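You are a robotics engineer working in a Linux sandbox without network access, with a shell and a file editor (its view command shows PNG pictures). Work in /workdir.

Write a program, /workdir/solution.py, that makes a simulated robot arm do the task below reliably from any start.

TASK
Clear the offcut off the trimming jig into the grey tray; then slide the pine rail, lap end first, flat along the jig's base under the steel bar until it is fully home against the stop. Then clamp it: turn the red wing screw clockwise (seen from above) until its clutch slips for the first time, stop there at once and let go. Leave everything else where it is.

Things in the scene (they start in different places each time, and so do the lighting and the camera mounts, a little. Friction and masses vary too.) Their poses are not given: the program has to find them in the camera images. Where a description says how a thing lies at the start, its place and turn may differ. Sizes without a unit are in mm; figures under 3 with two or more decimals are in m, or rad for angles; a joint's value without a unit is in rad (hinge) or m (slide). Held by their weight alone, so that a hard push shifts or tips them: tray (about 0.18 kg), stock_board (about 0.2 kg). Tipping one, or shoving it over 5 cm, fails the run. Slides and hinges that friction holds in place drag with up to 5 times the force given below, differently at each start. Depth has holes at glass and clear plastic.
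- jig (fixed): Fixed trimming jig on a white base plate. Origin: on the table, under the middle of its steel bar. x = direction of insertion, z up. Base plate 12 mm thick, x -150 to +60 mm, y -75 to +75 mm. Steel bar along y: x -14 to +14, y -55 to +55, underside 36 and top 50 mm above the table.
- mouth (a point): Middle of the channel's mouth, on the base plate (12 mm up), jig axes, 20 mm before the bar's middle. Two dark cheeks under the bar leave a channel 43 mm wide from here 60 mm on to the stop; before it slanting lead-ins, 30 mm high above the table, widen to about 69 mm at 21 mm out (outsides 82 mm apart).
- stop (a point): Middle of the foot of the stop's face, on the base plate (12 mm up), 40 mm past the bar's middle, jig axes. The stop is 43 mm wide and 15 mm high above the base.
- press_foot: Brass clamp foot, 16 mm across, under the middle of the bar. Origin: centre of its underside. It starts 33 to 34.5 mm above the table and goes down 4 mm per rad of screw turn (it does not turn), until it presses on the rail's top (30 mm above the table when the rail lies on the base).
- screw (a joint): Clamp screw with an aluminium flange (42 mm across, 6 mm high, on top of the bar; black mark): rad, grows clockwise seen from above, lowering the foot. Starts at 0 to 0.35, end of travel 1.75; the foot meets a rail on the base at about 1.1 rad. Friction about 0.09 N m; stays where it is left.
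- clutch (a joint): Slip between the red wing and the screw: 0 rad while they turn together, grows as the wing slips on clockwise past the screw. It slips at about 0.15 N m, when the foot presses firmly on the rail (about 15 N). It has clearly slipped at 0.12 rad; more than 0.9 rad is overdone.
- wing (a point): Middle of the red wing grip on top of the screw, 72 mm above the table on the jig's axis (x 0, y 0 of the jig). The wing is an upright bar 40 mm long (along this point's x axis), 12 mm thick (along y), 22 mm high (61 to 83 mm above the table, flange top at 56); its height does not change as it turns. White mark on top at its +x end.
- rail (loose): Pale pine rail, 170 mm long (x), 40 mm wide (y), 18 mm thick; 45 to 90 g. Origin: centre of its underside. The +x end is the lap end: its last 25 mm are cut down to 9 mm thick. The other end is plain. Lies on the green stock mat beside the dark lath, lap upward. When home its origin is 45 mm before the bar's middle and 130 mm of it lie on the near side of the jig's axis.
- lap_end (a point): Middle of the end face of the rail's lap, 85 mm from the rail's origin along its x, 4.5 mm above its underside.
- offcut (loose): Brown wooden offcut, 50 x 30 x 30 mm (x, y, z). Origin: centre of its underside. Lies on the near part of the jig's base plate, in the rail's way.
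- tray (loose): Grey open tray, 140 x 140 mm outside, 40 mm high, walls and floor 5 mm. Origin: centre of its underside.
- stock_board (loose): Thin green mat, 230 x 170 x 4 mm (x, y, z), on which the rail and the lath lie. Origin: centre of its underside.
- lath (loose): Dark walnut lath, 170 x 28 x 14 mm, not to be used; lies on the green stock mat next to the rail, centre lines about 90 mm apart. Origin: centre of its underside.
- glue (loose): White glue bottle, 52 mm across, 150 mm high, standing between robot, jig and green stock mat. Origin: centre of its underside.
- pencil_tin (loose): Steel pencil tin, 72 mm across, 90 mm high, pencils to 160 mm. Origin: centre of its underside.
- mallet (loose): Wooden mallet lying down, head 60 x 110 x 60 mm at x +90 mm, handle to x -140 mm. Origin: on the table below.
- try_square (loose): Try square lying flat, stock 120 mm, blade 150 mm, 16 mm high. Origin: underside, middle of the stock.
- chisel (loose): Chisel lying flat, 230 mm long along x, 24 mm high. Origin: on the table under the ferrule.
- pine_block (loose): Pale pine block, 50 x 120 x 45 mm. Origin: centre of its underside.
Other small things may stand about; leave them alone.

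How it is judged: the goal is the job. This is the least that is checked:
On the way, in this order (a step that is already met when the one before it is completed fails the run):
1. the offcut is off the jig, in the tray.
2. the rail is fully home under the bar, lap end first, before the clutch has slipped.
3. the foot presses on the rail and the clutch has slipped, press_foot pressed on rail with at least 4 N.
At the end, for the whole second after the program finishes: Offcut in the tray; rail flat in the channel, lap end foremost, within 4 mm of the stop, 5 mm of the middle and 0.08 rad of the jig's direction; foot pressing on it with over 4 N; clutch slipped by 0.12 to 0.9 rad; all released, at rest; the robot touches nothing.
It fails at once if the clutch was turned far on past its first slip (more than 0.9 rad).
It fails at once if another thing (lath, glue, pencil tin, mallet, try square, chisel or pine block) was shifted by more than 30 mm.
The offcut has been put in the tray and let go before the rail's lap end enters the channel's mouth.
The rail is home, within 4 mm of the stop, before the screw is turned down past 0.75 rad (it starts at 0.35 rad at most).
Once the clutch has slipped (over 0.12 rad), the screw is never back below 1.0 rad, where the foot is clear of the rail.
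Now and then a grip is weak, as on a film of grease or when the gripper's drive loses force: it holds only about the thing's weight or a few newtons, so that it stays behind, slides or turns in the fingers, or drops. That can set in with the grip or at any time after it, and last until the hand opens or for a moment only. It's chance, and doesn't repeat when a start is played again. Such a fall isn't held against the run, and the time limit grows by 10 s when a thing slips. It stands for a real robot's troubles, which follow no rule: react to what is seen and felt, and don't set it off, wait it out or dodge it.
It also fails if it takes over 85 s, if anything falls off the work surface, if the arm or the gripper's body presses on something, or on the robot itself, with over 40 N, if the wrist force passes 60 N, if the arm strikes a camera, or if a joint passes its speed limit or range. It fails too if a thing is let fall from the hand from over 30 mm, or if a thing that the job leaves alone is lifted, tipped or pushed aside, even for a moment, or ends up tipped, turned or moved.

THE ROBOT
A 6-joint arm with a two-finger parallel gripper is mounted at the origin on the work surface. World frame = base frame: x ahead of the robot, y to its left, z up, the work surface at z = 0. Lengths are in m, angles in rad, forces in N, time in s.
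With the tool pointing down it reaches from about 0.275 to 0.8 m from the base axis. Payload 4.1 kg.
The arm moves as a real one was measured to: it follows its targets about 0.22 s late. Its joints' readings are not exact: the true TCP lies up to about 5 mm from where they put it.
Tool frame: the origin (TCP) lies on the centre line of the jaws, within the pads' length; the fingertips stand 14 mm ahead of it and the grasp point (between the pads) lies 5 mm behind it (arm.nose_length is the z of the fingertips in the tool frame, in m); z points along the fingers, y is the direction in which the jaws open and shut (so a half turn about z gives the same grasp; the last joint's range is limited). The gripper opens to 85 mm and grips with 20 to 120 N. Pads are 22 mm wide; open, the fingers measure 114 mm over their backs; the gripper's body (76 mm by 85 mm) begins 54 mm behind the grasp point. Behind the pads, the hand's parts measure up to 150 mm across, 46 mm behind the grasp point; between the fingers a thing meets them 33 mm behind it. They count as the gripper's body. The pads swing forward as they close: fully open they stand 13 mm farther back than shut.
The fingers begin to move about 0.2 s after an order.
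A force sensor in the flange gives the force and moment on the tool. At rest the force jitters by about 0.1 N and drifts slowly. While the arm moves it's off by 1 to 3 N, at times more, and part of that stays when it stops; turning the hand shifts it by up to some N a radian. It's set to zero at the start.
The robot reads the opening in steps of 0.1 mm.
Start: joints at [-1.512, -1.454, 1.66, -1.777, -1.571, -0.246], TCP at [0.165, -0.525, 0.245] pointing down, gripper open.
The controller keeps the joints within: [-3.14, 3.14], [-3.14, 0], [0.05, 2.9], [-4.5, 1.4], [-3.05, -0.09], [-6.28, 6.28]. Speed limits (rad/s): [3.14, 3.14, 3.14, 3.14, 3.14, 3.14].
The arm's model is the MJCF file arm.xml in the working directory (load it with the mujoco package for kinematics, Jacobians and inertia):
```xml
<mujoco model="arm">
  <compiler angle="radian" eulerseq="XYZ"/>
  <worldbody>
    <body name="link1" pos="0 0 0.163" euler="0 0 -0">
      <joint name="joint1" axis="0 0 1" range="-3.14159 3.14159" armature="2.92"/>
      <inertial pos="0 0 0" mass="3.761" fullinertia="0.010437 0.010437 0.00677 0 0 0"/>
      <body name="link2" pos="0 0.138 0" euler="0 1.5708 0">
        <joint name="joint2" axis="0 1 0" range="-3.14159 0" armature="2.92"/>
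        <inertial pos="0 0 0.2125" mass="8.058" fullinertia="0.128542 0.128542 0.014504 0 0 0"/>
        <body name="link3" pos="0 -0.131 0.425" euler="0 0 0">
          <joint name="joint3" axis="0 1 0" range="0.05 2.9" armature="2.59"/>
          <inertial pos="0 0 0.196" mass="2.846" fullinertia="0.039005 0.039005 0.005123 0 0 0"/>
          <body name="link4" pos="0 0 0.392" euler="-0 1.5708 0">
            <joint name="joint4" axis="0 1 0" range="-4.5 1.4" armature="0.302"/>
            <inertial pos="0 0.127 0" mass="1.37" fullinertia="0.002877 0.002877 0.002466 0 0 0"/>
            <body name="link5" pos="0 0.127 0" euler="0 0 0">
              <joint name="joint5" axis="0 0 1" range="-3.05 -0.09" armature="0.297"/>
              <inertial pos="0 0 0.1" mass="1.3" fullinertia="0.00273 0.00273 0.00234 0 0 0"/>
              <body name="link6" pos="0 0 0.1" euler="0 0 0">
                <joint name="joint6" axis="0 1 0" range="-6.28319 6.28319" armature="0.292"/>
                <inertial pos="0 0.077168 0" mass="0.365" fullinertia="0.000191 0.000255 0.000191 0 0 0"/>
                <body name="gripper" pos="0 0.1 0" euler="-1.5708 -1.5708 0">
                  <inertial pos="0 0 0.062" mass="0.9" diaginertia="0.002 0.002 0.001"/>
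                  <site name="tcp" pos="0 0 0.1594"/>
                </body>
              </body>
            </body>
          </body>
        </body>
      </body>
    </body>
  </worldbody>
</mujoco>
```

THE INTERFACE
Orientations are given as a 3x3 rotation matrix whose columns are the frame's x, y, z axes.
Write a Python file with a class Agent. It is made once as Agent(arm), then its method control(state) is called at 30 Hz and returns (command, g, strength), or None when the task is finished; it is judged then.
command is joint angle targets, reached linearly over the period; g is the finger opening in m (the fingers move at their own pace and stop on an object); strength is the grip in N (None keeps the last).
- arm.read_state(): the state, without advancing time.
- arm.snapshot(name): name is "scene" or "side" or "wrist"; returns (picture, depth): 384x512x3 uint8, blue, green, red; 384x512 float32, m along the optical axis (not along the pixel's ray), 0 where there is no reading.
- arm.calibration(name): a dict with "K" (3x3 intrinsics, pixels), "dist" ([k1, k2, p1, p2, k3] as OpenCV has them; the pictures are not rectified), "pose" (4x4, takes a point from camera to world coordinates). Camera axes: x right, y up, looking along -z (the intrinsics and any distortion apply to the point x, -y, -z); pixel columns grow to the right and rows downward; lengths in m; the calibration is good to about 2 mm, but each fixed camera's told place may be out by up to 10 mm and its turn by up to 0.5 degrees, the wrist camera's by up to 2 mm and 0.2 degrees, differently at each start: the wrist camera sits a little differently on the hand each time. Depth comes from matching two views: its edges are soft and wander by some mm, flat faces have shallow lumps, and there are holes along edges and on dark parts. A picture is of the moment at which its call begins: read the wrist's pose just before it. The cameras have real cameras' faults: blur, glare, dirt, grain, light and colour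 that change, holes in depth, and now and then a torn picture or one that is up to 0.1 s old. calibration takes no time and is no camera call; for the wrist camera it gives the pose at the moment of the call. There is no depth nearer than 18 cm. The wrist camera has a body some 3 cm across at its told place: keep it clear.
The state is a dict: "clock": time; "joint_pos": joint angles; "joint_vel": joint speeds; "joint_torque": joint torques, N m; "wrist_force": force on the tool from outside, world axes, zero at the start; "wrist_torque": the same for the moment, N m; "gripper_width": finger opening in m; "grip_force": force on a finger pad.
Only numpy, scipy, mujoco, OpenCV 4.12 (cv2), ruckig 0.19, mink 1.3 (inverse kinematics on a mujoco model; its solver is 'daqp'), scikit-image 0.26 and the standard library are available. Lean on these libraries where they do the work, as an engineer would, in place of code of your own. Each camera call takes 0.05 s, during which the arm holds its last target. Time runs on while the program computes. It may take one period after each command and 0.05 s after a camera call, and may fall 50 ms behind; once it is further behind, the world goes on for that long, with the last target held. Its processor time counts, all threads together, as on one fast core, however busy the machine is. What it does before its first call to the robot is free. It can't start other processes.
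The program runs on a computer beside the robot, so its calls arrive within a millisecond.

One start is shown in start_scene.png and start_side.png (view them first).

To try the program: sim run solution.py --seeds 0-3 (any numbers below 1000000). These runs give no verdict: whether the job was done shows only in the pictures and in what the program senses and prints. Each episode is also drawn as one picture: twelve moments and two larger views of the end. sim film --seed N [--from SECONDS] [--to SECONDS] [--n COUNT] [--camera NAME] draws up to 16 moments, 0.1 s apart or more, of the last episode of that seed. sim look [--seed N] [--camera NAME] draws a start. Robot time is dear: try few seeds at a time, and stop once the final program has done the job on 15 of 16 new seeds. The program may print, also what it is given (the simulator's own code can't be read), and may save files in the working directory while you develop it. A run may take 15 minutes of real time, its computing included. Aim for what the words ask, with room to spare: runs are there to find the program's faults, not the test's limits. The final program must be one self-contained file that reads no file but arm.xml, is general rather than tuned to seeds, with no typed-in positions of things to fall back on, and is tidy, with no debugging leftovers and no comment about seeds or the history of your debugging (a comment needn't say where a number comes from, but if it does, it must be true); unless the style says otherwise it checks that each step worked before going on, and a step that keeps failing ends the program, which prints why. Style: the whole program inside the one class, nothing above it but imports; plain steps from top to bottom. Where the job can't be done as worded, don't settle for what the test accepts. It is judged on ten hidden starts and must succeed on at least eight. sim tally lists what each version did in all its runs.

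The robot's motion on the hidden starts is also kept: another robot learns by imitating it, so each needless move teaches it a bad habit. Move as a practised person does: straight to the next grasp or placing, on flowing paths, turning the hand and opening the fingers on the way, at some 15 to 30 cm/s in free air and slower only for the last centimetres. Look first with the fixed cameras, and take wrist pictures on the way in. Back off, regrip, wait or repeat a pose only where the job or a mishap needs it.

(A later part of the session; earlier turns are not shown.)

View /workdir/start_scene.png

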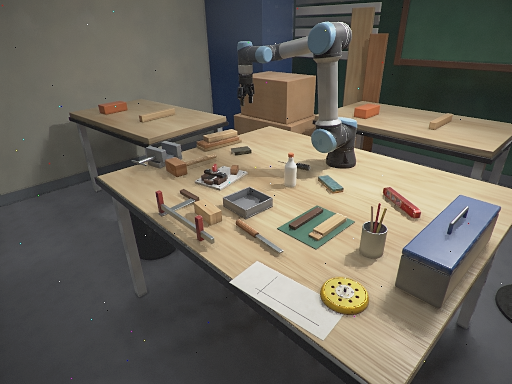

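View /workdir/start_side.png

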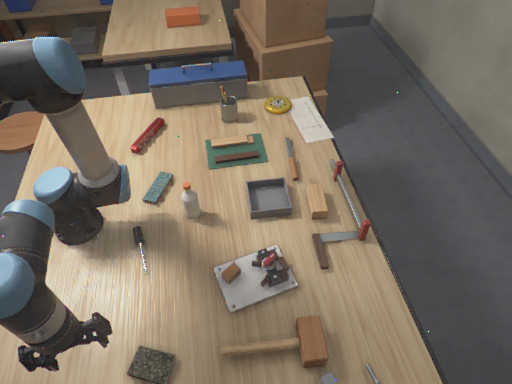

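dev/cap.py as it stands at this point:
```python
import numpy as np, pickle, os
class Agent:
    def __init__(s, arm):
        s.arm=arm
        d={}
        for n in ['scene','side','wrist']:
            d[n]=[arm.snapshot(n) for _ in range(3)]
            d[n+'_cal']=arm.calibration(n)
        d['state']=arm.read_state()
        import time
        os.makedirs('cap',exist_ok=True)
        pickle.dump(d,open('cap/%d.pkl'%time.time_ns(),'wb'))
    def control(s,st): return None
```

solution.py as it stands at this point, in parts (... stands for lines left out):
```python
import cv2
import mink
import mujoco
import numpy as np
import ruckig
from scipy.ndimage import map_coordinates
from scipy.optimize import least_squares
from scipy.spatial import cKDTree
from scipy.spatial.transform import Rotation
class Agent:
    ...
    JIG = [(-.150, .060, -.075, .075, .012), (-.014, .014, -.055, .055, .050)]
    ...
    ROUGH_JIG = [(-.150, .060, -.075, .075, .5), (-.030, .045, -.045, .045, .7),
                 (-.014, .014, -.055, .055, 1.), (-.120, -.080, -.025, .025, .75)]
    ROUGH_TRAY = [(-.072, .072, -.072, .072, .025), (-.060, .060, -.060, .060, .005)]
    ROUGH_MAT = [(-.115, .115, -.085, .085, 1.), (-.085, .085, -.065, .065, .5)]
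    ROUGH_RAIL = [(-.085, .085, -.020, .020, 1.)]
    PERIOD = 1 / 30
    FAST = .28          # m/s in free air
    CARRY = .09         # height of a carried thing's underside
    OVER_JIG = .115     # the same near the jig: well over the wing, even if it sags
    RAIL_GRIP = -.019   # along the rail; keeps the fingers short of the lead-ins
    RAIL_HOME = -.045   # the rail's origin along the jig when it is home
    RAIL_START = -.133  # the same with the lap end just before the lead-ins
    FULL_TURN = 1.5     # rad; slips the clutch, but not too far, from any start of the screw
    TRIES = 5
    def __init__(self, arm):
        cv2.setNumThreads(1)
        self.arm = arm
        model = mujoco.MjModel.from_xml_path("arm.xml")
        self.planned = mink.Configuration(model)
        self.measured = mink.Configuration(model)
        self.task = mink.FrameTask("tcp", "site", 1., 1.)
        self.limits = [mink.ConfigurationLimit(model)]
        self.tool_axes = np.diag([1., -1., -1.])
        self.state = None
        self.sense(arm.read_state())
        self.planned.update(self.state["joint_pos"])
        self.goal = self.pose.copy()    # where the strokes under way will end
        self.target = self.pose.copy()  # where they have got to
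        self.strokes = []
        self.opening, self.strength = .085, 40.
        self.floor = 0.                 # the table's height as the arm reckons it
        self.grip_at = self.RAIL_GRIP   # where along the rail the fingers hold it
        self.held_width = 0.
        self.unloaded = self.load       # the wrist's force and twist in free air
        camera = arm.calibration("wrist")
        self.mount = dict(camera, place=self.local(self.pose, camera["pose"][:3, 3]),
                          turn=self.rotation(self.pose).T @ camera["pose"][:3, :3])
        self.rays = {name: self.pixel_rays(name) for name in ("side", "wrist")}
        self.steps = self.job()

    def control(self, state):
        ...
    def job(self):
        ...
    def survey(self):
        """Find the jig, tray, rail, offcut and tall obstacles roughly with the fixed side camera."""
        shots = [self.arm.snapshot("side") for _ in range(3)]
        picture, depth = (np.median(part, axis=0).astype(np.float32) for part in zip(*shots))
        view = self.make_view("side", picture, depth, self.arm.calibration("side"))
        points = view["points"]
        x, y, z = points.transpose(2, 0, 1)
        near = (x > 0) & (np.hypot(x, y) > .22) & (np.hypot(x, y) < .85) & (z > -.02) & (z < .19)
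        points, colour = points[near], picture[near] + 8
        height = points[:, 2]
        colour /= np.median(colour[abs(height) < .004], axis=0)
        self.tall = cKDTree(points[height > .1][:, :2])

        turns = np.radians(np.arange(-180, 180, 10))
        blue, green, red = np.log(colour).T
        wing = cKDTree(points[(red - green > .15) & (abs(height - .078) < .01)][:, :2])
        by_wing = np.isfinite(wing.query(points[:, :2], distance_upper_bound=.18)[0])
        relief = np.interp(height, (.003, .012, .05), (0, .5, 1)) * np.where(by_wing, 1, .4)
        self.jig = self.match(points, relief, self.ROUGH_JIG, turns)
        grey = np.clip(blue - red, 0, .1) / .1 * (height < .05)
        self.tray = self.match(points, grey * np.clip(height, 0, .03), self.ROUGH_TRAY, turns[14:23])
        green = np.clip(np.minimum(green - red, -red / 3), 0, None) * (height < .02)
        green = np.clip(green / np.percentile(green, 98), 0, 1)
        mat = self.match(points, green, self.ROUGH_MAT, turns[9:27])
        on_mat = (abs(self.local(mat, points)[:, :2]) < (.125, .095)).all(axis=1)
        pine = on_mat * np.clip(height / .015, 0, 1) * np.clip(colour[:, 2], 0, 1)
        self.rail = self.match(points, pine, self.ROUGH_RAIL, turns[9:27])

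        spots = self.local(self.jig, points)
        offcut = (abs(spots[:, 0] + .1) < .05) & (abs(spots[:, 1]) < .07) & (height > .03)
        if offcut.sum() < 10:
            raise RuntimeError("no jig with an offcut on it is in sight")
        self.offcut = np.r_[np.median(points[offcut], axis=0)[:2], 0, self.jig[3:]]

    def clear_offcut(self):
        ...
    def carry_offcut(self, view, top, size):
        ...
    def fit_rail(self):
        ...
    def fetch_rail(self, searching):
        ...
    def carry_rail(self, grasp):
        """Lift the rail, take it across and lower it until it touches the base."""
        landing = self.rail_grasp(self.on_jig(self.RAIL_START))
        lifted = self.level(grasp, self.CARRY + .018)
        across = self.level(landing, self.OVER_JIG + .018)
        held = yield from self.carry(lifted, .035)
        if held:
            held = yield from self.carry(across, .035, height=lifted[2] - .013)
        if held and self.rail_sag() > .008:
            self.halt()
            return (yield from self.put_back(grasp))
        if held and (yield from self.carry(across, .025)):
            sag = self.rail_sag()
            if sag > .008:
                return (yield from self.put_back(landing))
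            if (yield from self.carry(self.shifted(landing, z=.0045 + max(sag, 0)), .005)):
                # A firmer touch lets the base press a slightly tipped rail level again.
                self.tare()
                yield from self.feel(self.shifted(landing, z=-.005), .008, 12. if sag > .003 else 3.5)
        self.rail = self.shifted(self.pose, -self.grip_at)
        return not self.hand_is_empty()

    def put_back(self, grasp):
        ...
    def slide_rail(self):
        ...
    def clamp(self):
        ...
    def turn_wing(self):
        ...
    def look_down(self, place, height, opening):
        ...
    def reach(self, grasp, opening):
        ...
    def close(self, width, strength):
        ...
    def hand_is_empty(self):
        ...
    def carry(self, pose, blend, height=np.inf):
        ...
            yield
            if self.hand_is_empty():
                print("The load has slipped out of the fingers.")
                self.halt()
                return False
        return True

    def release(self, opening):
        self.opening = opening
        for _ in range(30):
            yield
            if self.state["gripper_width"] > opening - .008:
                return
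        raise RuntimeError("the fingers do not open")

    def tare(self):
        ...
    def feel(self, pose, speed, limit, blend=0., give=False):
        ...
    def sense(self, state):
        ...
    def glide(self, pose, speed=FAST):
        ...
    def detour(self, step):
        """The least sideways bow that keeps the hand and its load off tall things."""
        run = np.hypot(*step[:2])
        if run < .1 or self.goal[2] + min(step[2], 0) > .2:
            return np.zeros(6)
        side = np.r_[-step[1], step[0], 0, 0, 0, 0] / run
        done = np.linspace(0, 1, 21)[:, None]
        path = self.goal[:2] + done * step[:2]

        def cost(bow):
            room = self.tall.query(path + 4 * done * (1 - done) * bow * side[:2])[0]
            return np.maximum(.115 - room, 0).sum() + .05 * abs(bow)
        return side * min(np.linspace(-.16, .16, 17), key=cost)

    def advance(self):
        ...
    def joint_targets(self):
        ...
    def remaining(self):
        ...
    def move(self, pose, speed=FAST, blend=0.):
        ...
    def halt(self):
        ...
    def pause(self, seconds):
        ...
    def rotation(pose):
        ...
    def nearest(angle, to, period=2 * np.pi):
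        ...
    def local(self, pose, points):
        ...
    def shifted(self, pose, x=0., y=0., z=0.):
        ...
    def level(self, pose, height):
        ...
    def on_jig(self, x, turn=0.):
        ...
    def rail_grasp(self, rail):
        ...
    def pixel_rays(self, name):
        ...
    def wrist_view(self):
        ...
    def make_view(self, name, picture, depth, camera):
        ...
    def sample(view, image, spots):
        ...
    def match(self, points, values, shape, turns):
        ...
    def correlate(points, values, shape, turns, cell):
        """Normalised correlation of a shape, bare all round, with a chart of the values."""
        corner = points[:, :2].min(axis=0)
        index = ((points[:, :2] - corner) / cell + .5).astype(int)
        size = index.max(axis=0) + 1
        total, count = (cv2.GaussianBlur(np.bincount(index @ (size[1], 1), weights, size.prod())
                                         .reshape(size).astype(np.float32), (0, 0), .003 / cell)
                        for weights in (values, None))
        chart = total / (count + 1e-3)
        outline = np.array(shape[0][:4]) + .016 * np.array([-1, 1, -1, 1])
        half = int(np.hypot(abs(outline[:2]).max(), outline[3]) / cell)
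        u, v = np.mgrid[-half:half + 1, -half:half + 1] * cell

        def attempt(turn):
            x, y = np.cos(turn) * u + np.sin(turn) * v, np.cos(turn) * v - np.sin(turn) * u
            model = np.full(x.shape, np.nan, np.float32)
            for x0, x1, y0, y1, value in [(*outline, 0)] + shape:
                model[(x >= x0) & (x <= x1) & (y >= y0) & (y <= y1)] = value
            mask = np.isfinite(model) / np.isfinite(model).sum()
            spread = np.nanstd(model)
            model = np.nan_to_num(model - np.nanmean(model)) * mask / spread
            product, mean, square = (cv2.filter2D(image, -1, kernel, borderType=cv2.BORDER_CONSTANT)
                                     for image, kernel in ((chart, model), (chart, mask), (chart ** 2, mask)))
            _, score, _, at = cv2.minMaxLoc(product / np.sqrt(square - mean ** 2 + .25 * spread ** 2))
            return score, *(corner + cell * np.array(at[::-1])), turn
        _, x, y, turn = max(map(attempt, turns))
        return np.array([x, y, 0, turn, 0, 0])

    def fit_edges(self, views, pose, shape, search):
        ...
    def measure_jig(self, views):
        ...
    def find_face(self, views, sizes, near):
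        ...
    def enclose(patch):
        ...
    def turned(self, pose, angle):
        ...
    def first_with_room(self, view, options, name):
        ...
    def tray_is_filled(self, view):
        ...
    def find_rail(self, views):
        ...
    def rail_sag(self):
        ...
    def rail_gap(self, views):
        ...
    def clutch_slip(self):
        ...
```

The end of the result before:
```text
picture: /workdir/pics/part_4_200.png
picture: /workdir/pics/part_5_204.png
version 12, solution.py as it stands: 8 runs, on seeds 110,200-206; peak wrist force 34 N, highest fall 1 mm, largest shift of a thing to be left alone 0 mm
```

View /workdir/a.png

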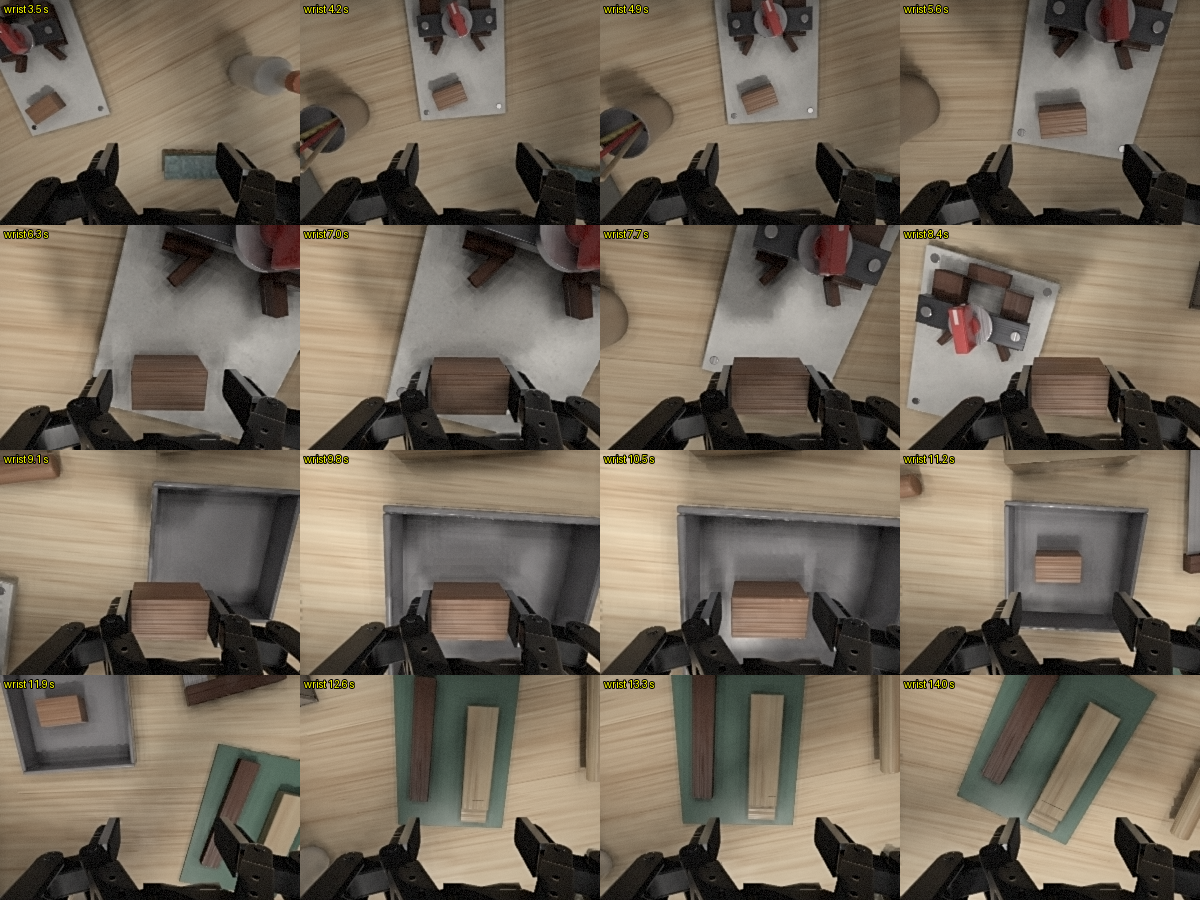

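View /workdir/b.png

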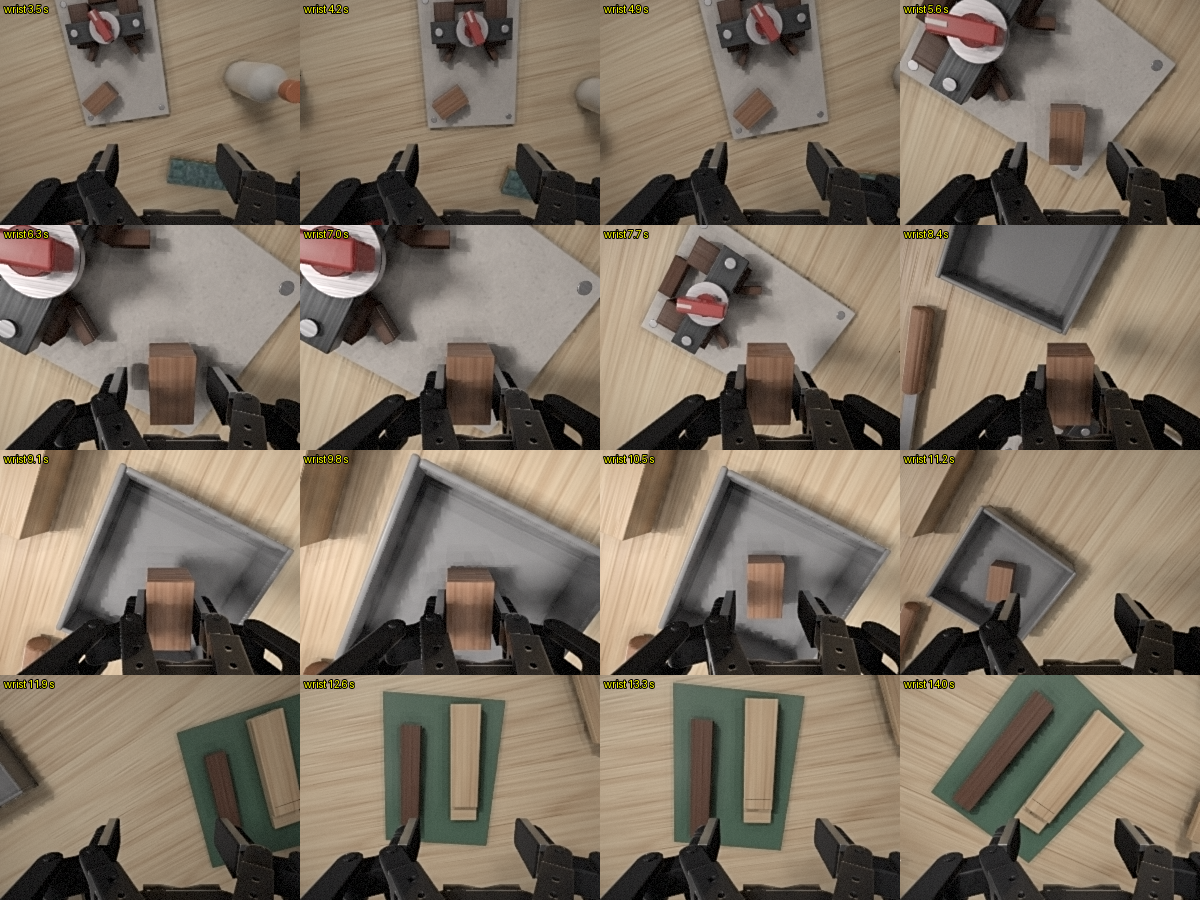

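```bash
cd /workdir; mkdir -p cap; for s in 200 204; do sim run dev/cap.py --seeds $s >/dev/null; mv cap/*.pkl dev/cap/s$s.pk; done; sim run dev/cap.py --seeds 300-313 | grep -c ran; i=300; for f in cap/*.pkl; do mv $f dev/cap/s$i.pk; i=$((i+1)); done; rmdir cap
python - <<'E'
s=open('solution.py').read()
def rep(a,b):
    global s
    assert a in s,a; s=s.replace(a,b)
rep('''        self.rail = self.match(points, pine, self.ROUGH_RAIL, turns[9:27])
''','''        self.rail = self.match(points, pine, self.ROUGH_RAIL, turns[9:27])
        # The lap is the lower of the pale strip's two ends.
        x, y, _ = self.local(self.rail, points).T
        pale = np.clip(colour[:, 2], 0, 1) * (green < .3)
        strip = on_mat & (abs(x) < .1) & (abs(y) < .015)
        strip &= pale > .7 * np.median(pale[strip])
        rear, front = np.percentile(x[strip], (14, 86))
        self.dz = np.mean(height[strip & (x > front)]) - np.mean(height[strip & (x < rear)])
''')
open('dev/trial.py','w').write(s)
E
cat > dev/t8.py <<'E'
import pickle,numpy as np,cv2,glob
from trial import Agent
class Fake:
    nose_length=.014
    def __init__(s,d): s.d=d;s.i=0
    def read_state(s): return s.d['state']
    def calibration(s,n): return s.d[n+'_cal']
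    def snapshot(s,n): s.i+=1; return s.d[n][s.i%3]
ims=[]
for f in sorted(glob.glob('dev/cap/s*.pk')):
    d=pickle.load(open(f,'rb'));a=Agent(Fake(d));a.survey()
    cal=d['side_cal'];K=cal['K'];T=cal['pose'];P=(a.rail[:3]+[0,0,.02]-T[:3,3])@T[:3,:3]
    im=cv2.resize(cv2.getRectSubPix(d['side'][0][0],(100,70),(K[0,0]*P[0]/-P[2]+K[0,2],K[1,1]*P[1]/P[2]+K[1,2])),None,fx=2.7,fy=2.7,interpolation=cv2.INTER_CUBIC)
    ims.append(cv2.putText(im,'%s %.1f'%(f[9:-3],a.dz*1e3),(5,20),0,.7,(255,0,0),2))
cv2.imwrite('a.png',np.vstack([np.hstack(ims[k*7:k*7+7]) for k in range(4)]))
E
python dev/t8.py
```

View /workdir/a.png

```text
14
```

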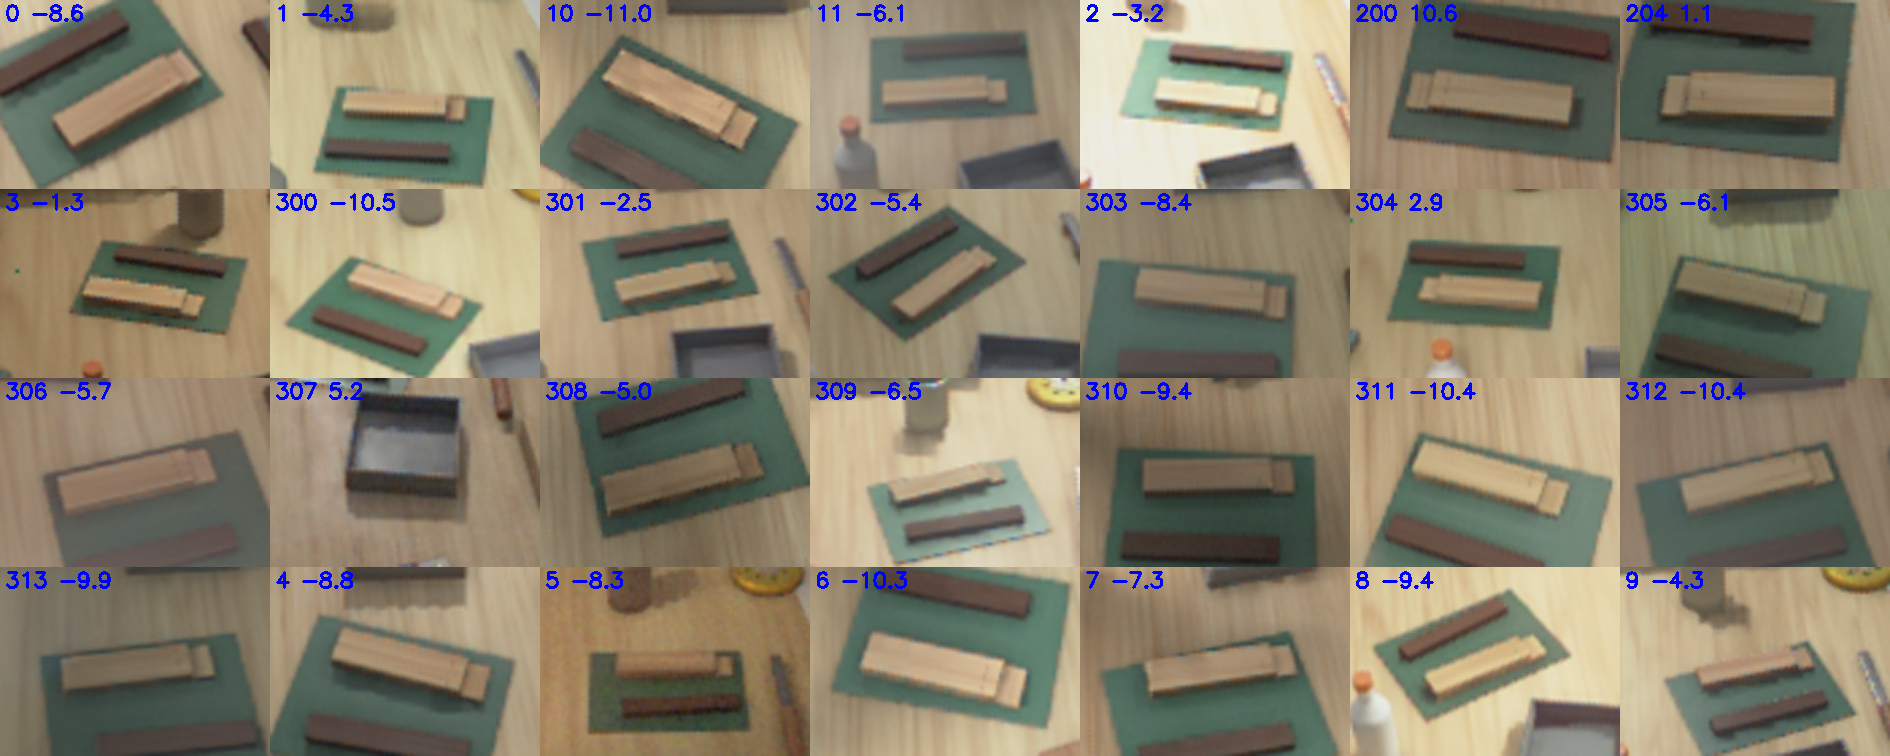

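```bash
cd /workdir; cat > dev/t9.py <<'E'
import pickle,numpy as np,cv2
d=pickle.load(open('dev/cap/s307.pk','rb'))
cv2.imwrite('a.png',np.vstack([np.hstack([x[0] for x in d[n]]) for n in ('side','scene')]))
E
python dev/t9.py
```

View /workdir/a.png

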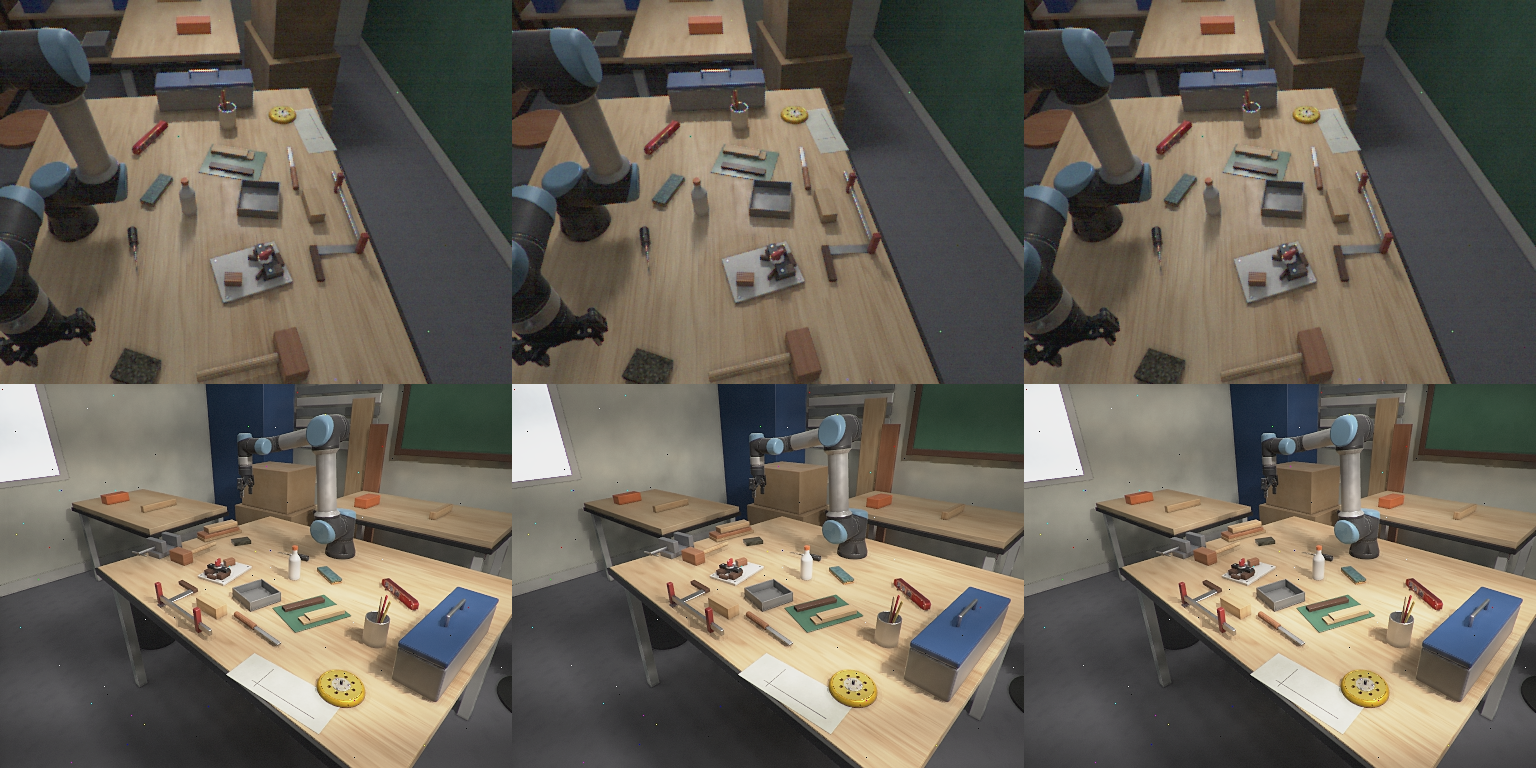

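```bash
cd /workdir; python - <<'E'
s=open('solution.py').read()
def cut(a,b,new):
    global s
    i=s.index(a);j=s.index(b,i) if b else len(s);s=s[:i]+new+s[j:]
def rep(a,b):
    global s
    assert a in s,a; s=s.replace(a,b)
cut("        green = np.clip(np.minimum","        spots = self.local(self.jig, points)\n        offcut",'''
        elsewhere = np.all([np.hypot(*(points - thing[:3]).T[:2]) > .09 for thing in (self.jig, self.tray)], axis=0)
        greenness = np.clip(green - .7 * red - .3 * blue, 0, None) * (height < .02) * elsewhere
        greenness = np.clip(greenness / np.percentile(greenness, 99), 0, 1)
        mat = self.match(points, greenness, self.ROUGH_MAT, turns[9:27])
        on_mat = (abs(self.local(mat, points)[:, :2]) < (.125, .095)).all(axis=1)
        pale = on_mat * np.clip(colour[:, 2], 0, 1)
        self.rail = self.match(points, pale * np.clip(height / .015, 0, 1), self.ROUGH_RAIL, turns[9:27])

        # The lap is the lower end of the pale strip.
        x, y, _ = self.local(self.rail, points).T
        strip = (abs(x) < .1) & (abs(y) < .015)
        strip &= (pale > .7 * np.median(pale[strip])) & (greenness < .4)
        if strip.sum() < 20:
            raise RuntimeError("no rail on a green mat is in sight")
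        rear, front = np.percentile(x[strip], (14, 86))
        if height[strip & (x > front)].mean() > height[strip & (x < rear)].mean() + .001:
            self.rail[3] = self.nearest(self.rail[3] + np.pi, self.jig[3])

''')
rep('''        path = self.goal[:2] + done * step[:2]

        def cost(bow):
            room = self.tall.query(path + 4 * done * (1 - done) * bow * side[:2])[0]
            return np.maximum(.115 - room, 0).sum() + .05 * abs(bow)
''','''        yaw = self.goal[3] + done * step[3]
        tip = self.overhang * np.c_[np.cos(yaw), np.sin(yaw)]

        def cost(bow):
            path = self.goal[:2] + done * step[:2] + 4 * done * (1 - done) * bow * side[:2]
            room = np.minimum(self.tall.query(path)[0] - .115, self.tall.query(path + tip)[0] - .07)
            return .05 * abs(bow) - np.minimum(room, 0).sum()
''')
rep("        self.held_width = 0.\n","        self.held_width = 0.\n        self.overhang = 0.              # how far a held rail sticks out ahead of the hand\n")
rep("        lifted = self.level(grasp, self.CARRY + .018)\n","        self.overhang = .085 - self.grip_at\n        lifted = self.level(grasp, self.CARRY + .018)\n")
rep("    def release(self, opening):\n        self.opening = opening\n","    def release(self, opening):\n        self.opening, self.overhang = opening, 0.\n")
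open('solution.py','w').write(s)
t=s.replace("        if height[strip & (x > front)]","        self.dz=height[strip & (x > front)].mean() - height[strip & (x < rear)].mean()\n        if height[strip & (x > front)]")
t=t.replace("        _, x, y, turn = max(map(attempt, turns))","        _, x, y, turn = max(map(attempt, turns))\n        if cell>.005:\n            I,J=np.mgrid[:size[0],:size[1]];chart[np.hypot(I*cell+corner[0]-x,J*cell+corner[1]-y)<.11]=0;print('%.2f/%.2f'%(_,max(map(attempt, turns))[0]),end=' ')")
open('dev/trial.py','w').write(t)
u=open('dev/t8.py').read().replace("a.survey()","a.survey();print(f,a.jig[[0,1,3]].round(2),a.tray[:2].round(2),a.rail[[0,1,3]].round(2))")
open('dev/t8.py','w').write(u)
E
python dev/t8.py
```

View /workdir/a.png

```text
0.73/0.54 0.47/0.23 0.45/0.20 0.68/0.29 dev/cap/s0.pk [ 0.62  0.24 -0.28] [0.52 0.04] [ 0.61 -0.26  0.4 ]
0.80/0.63 0.50/0.23 0.41/0.20 0.61/0.35 dev/cap/s1.pk [ 0.49 -0.29 -0.23] [ 0.54 -0.06] [ 0.61  0.23 -0.23]
0.71/0.59 0.49/0.23 0.54/0.22 0.68/0.20 dev/cap/s10.pk [ 0.5   0.16 -0.3 ] [ 0.52 -0.1 ] [ 0.45 -0.29 -0.58]
0.78/0.49 0.59/0.28 0.50/0.24 0.66/0.35 dev/cap/s11.pk [ 0.57 -0.25 -0.1 ] [ 0.61 -0.01] [0.51 0.19 0.  ]
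0.78/0.57 0.41/0.26 0.39/0.17 0.64/0.44 dev/cap/s2.pk [ 0.54 -0.26 -0.12] [0.62 0.04] [ 0.59  0.23 -0.35]
0.72/0.58 0.43/0.21 0.44/0.18 0.67/0.27 dev/cap/s200.pk [ 0.59  0.27 -0.23] [ 0.7  -0.03] [ 0.49 -0.3   2.91]
0.70/0.51 0.48/0.28 0.50/0.19 0.75/0.26 dev/cap/s204.pk [ 0.56  0.2  -0.17] [ 0.68 -0.01] [ 0.44 -0.38 -0.17]
0.79/0.51 0.53/0.28 0.43/0.22 0.64/0.32 dev/cap/s3.pk [ 0.54 -0.22  0.05] [0.62 0.04] [ 0.5   0.32 -0.4 ]
0.76/0.52 0.55/0.24 0.41/0.20 0.58/0.24 dev/cap/s300.pk [ 0.62 -0.17  0.23] [0.69 0.09] [ 0.53  0.29 -0.52]
0.78/0.52 0.44/0.28 0.49/0.24 0.66/0.36 dev/cap/s301.pk [ 0.59 -0.24 -0.12] [0.64 0.02] [0.59 0.21 0.23]
0.78/0.55 0.47/0.30 0.42/0.20 0.66/0.34 dev/cap/s302.pk [ 0.5  -0.26 -0.12] [0.64 0.  ] [0.55 0.21 0.7 ]
0.72/0.52 0.48/0.28 0.48/0.23 0.67/0.25 dev/cap/s303.pk [0.55 0.27 0.05] [0.65 0.03] [ 0.6  -0.2  -0.24]
0.80/0.56 0.49/0.34 0.48/0.16 0.65/0.24 dev/cap/s304.pk [ 0.6  -0.27  0.05] [0.68 0.01] [0.48 0.23 2.91]
0.72/0.56 0.44/0.24 0.43/0.24 0.70/0.22 dev/cap/s305.pk [0.58 0.28 0.07] [0.62 0.03] [ 0.56 -0.18 -0.4 ]
0.68/0.52 0.52/0.25 0.31/0.23 0.69/0.27 dev/cap/s306.pk [0.55 0.2  0.23] [ 0.51 -0.03] [ 0.57 -0.26  0.  ]
0.80/0.64 0.47/0.26 0.43/0.21 0.62/0.31 dev/cap/s307.pk [ 0.6  -0.24  0.23] [0.61 0.03] [ 0.54  0.29 -0.35]
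0.75/0.51 0.53/0.27 0.52/0.23 0.61/0.27 dev/cap/s308.pk [0.57 0.29 0.17] [ 0.64 -0.01] [ 0.53 -0.32  0.12]
0.80/0.63 0.39/0.31 0.44/0.21 0.58/0.24 dev/cap/s309.pk [ 0.55 -0.27  0.  ] [ 0.62 -0.01] [0.56 0.31 0.4 ]
0.71/0.51 0.50/0.30 0.54/0.23 0.63/0.22 dev/cap/s310.pk [0.56 0.24 0.12] [0.63 0.04] [ 0.56 -0.19 -0.1 ]
0.76/0.53 0.44/0.24 0.45/0.21 0.67/0.26 dev/cap/s311.pk [0.59 0.29 0.17] [0.59 0.09] [ 0.48 -0.24 -0.42]
0.74/0.51 0.41/0.32 0.46/0.22 0.66/0.24 dev/cap/s312.pk [ 0.57  0.25 -0.1 ] [ 0.64 -0.01] [ 0.58 -0.21  0.12]
0.73/0.54 0.42/0.21 0.41/0.21 0.65/0.34 dev/cap/s313.pk [ 0.58  0.25 -0.3 ] [ 0.64 -0.01] [ 0.57 -0.22  0.05]
0.73/0.56 0.44/0.27 0.53/0.25 0.68/0.22 dev/cap/s4.pk [ 0.62  0.23 -0.23] [ 0.54 -0.08] [ 0.52 -0.27 -0.4 ]
0.77/0.58 0.47/0.25 0.40/0.21 0.57/0.19 dev/cap/s5.pk [ 0.56 -0.27 -0.12] [ 0.63 -0.01] [0.6 0.3 0. ]
0.76/0.61 0.51/0.24 0.52/0.23 0.75/0.23 dev/cap/s6.pk [0.55 0.2  0.17] [ 0.62 -0.11] [ 0.47 -0.34 -0.35]
0.71/0.58 0.56/0.28 0.42/0.22 0.63/0.25 dev/cap/s7.pk [ 0.48  0.21 -0.05] [0.65 0.04] [ 0.59 -0.17  0.1 ]
0.80/0.54 0.48/0.30 0.44/0.20 0.64/0.37 dev/cap/s8.pk [ 0.53 -0.33 -0.12] [ 0.6  -0.01] [0.5  0.17 0.4 ]
0.80/0.68 0.58/0.24 0.39/0.20 0.57/0.28 dev/cap/s9.pk [ 0.58 -0.22  0.17] [0.64 0.04] [0.58 0.3  0.23]
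```

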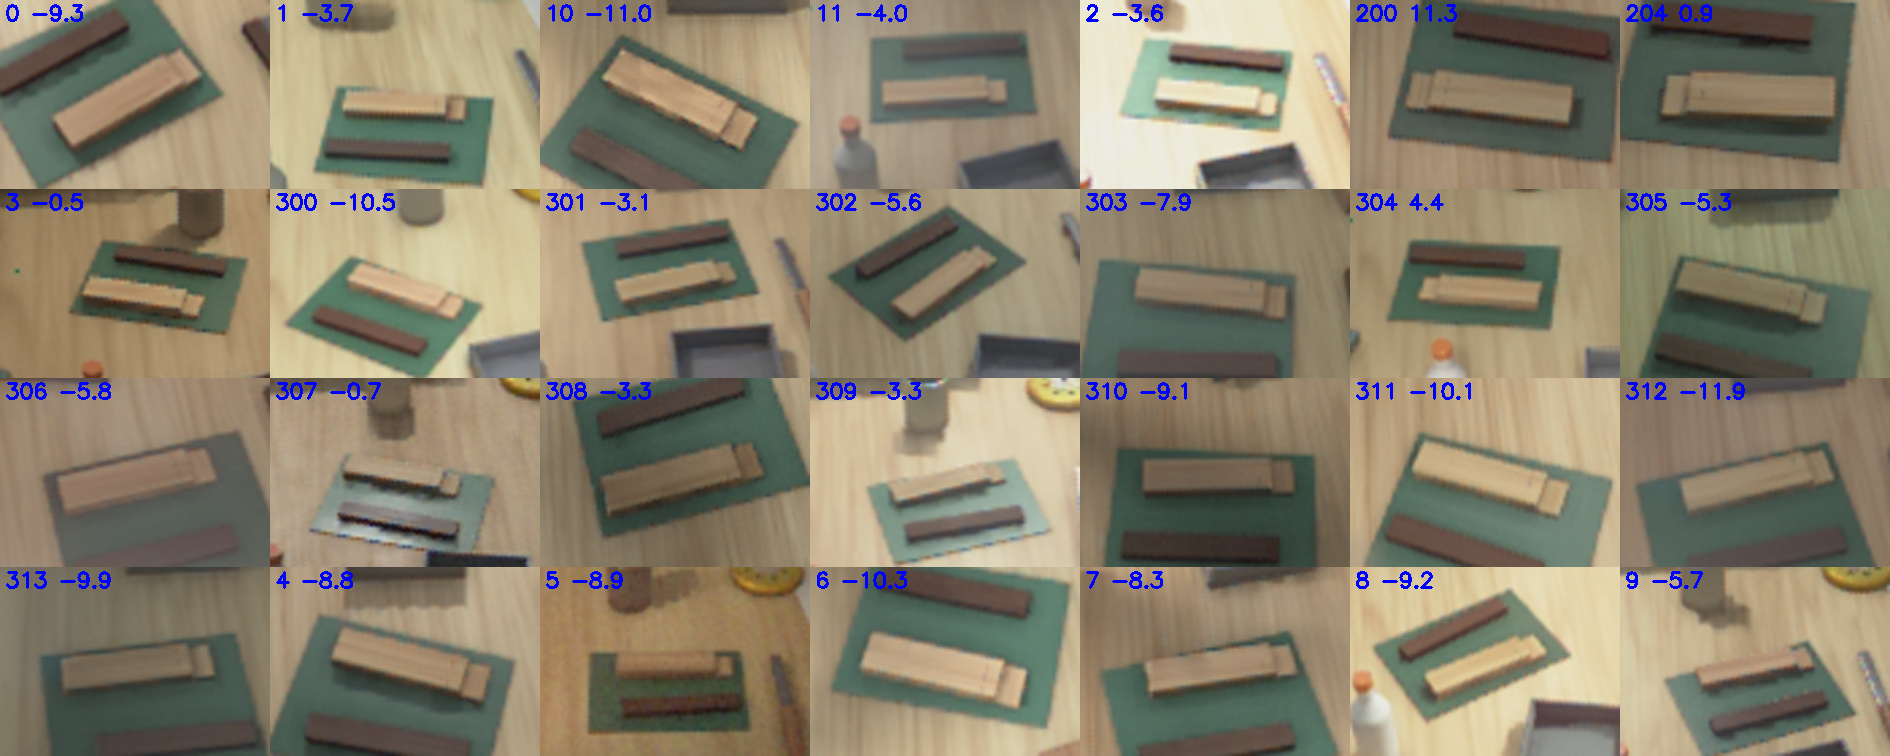

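```bash
cd /workdir; sed -i 's/\* (height < .02) \* elsewhere/* (height < .012) * elsewhere/' solution.py dev/trial.py; python dev/t8.py | awk '{print $3,$4,$5,$(NF)}' | column -c 160; sim run solution.py --seeds 200,204 | grep -v 'drawn\|printed'; sim film --seed 200 --from 10.5 --to 20 --n 16 --camera side; cp $(ls -t pics/part*200.png|head -1) b.png
```

View /workdir/b.png

```text
seed 200: ran (31.53 s, 0.37 s of it while the program computed)
  peaks (forces smoothed over 0.04 s; joint_speed as a share of its limit): {'wrist_N': 19.55, 'joint_speed': 0.37}
    Done: offcut in the tray, rail home and clamped.
seed 204: ran (32.13 s, 0.33 s of it while the program computed)
  peaks (forces smoothed over 0.04 s; joint_speed as a share of its limit): {'wrist_N': 17.81, 'joint_speed': 0.61}
    Done: offcut in the tray, rail home and clamped.
2 run
picture: /workdir/pics/part_6_200.png
bash: column: command not found
```

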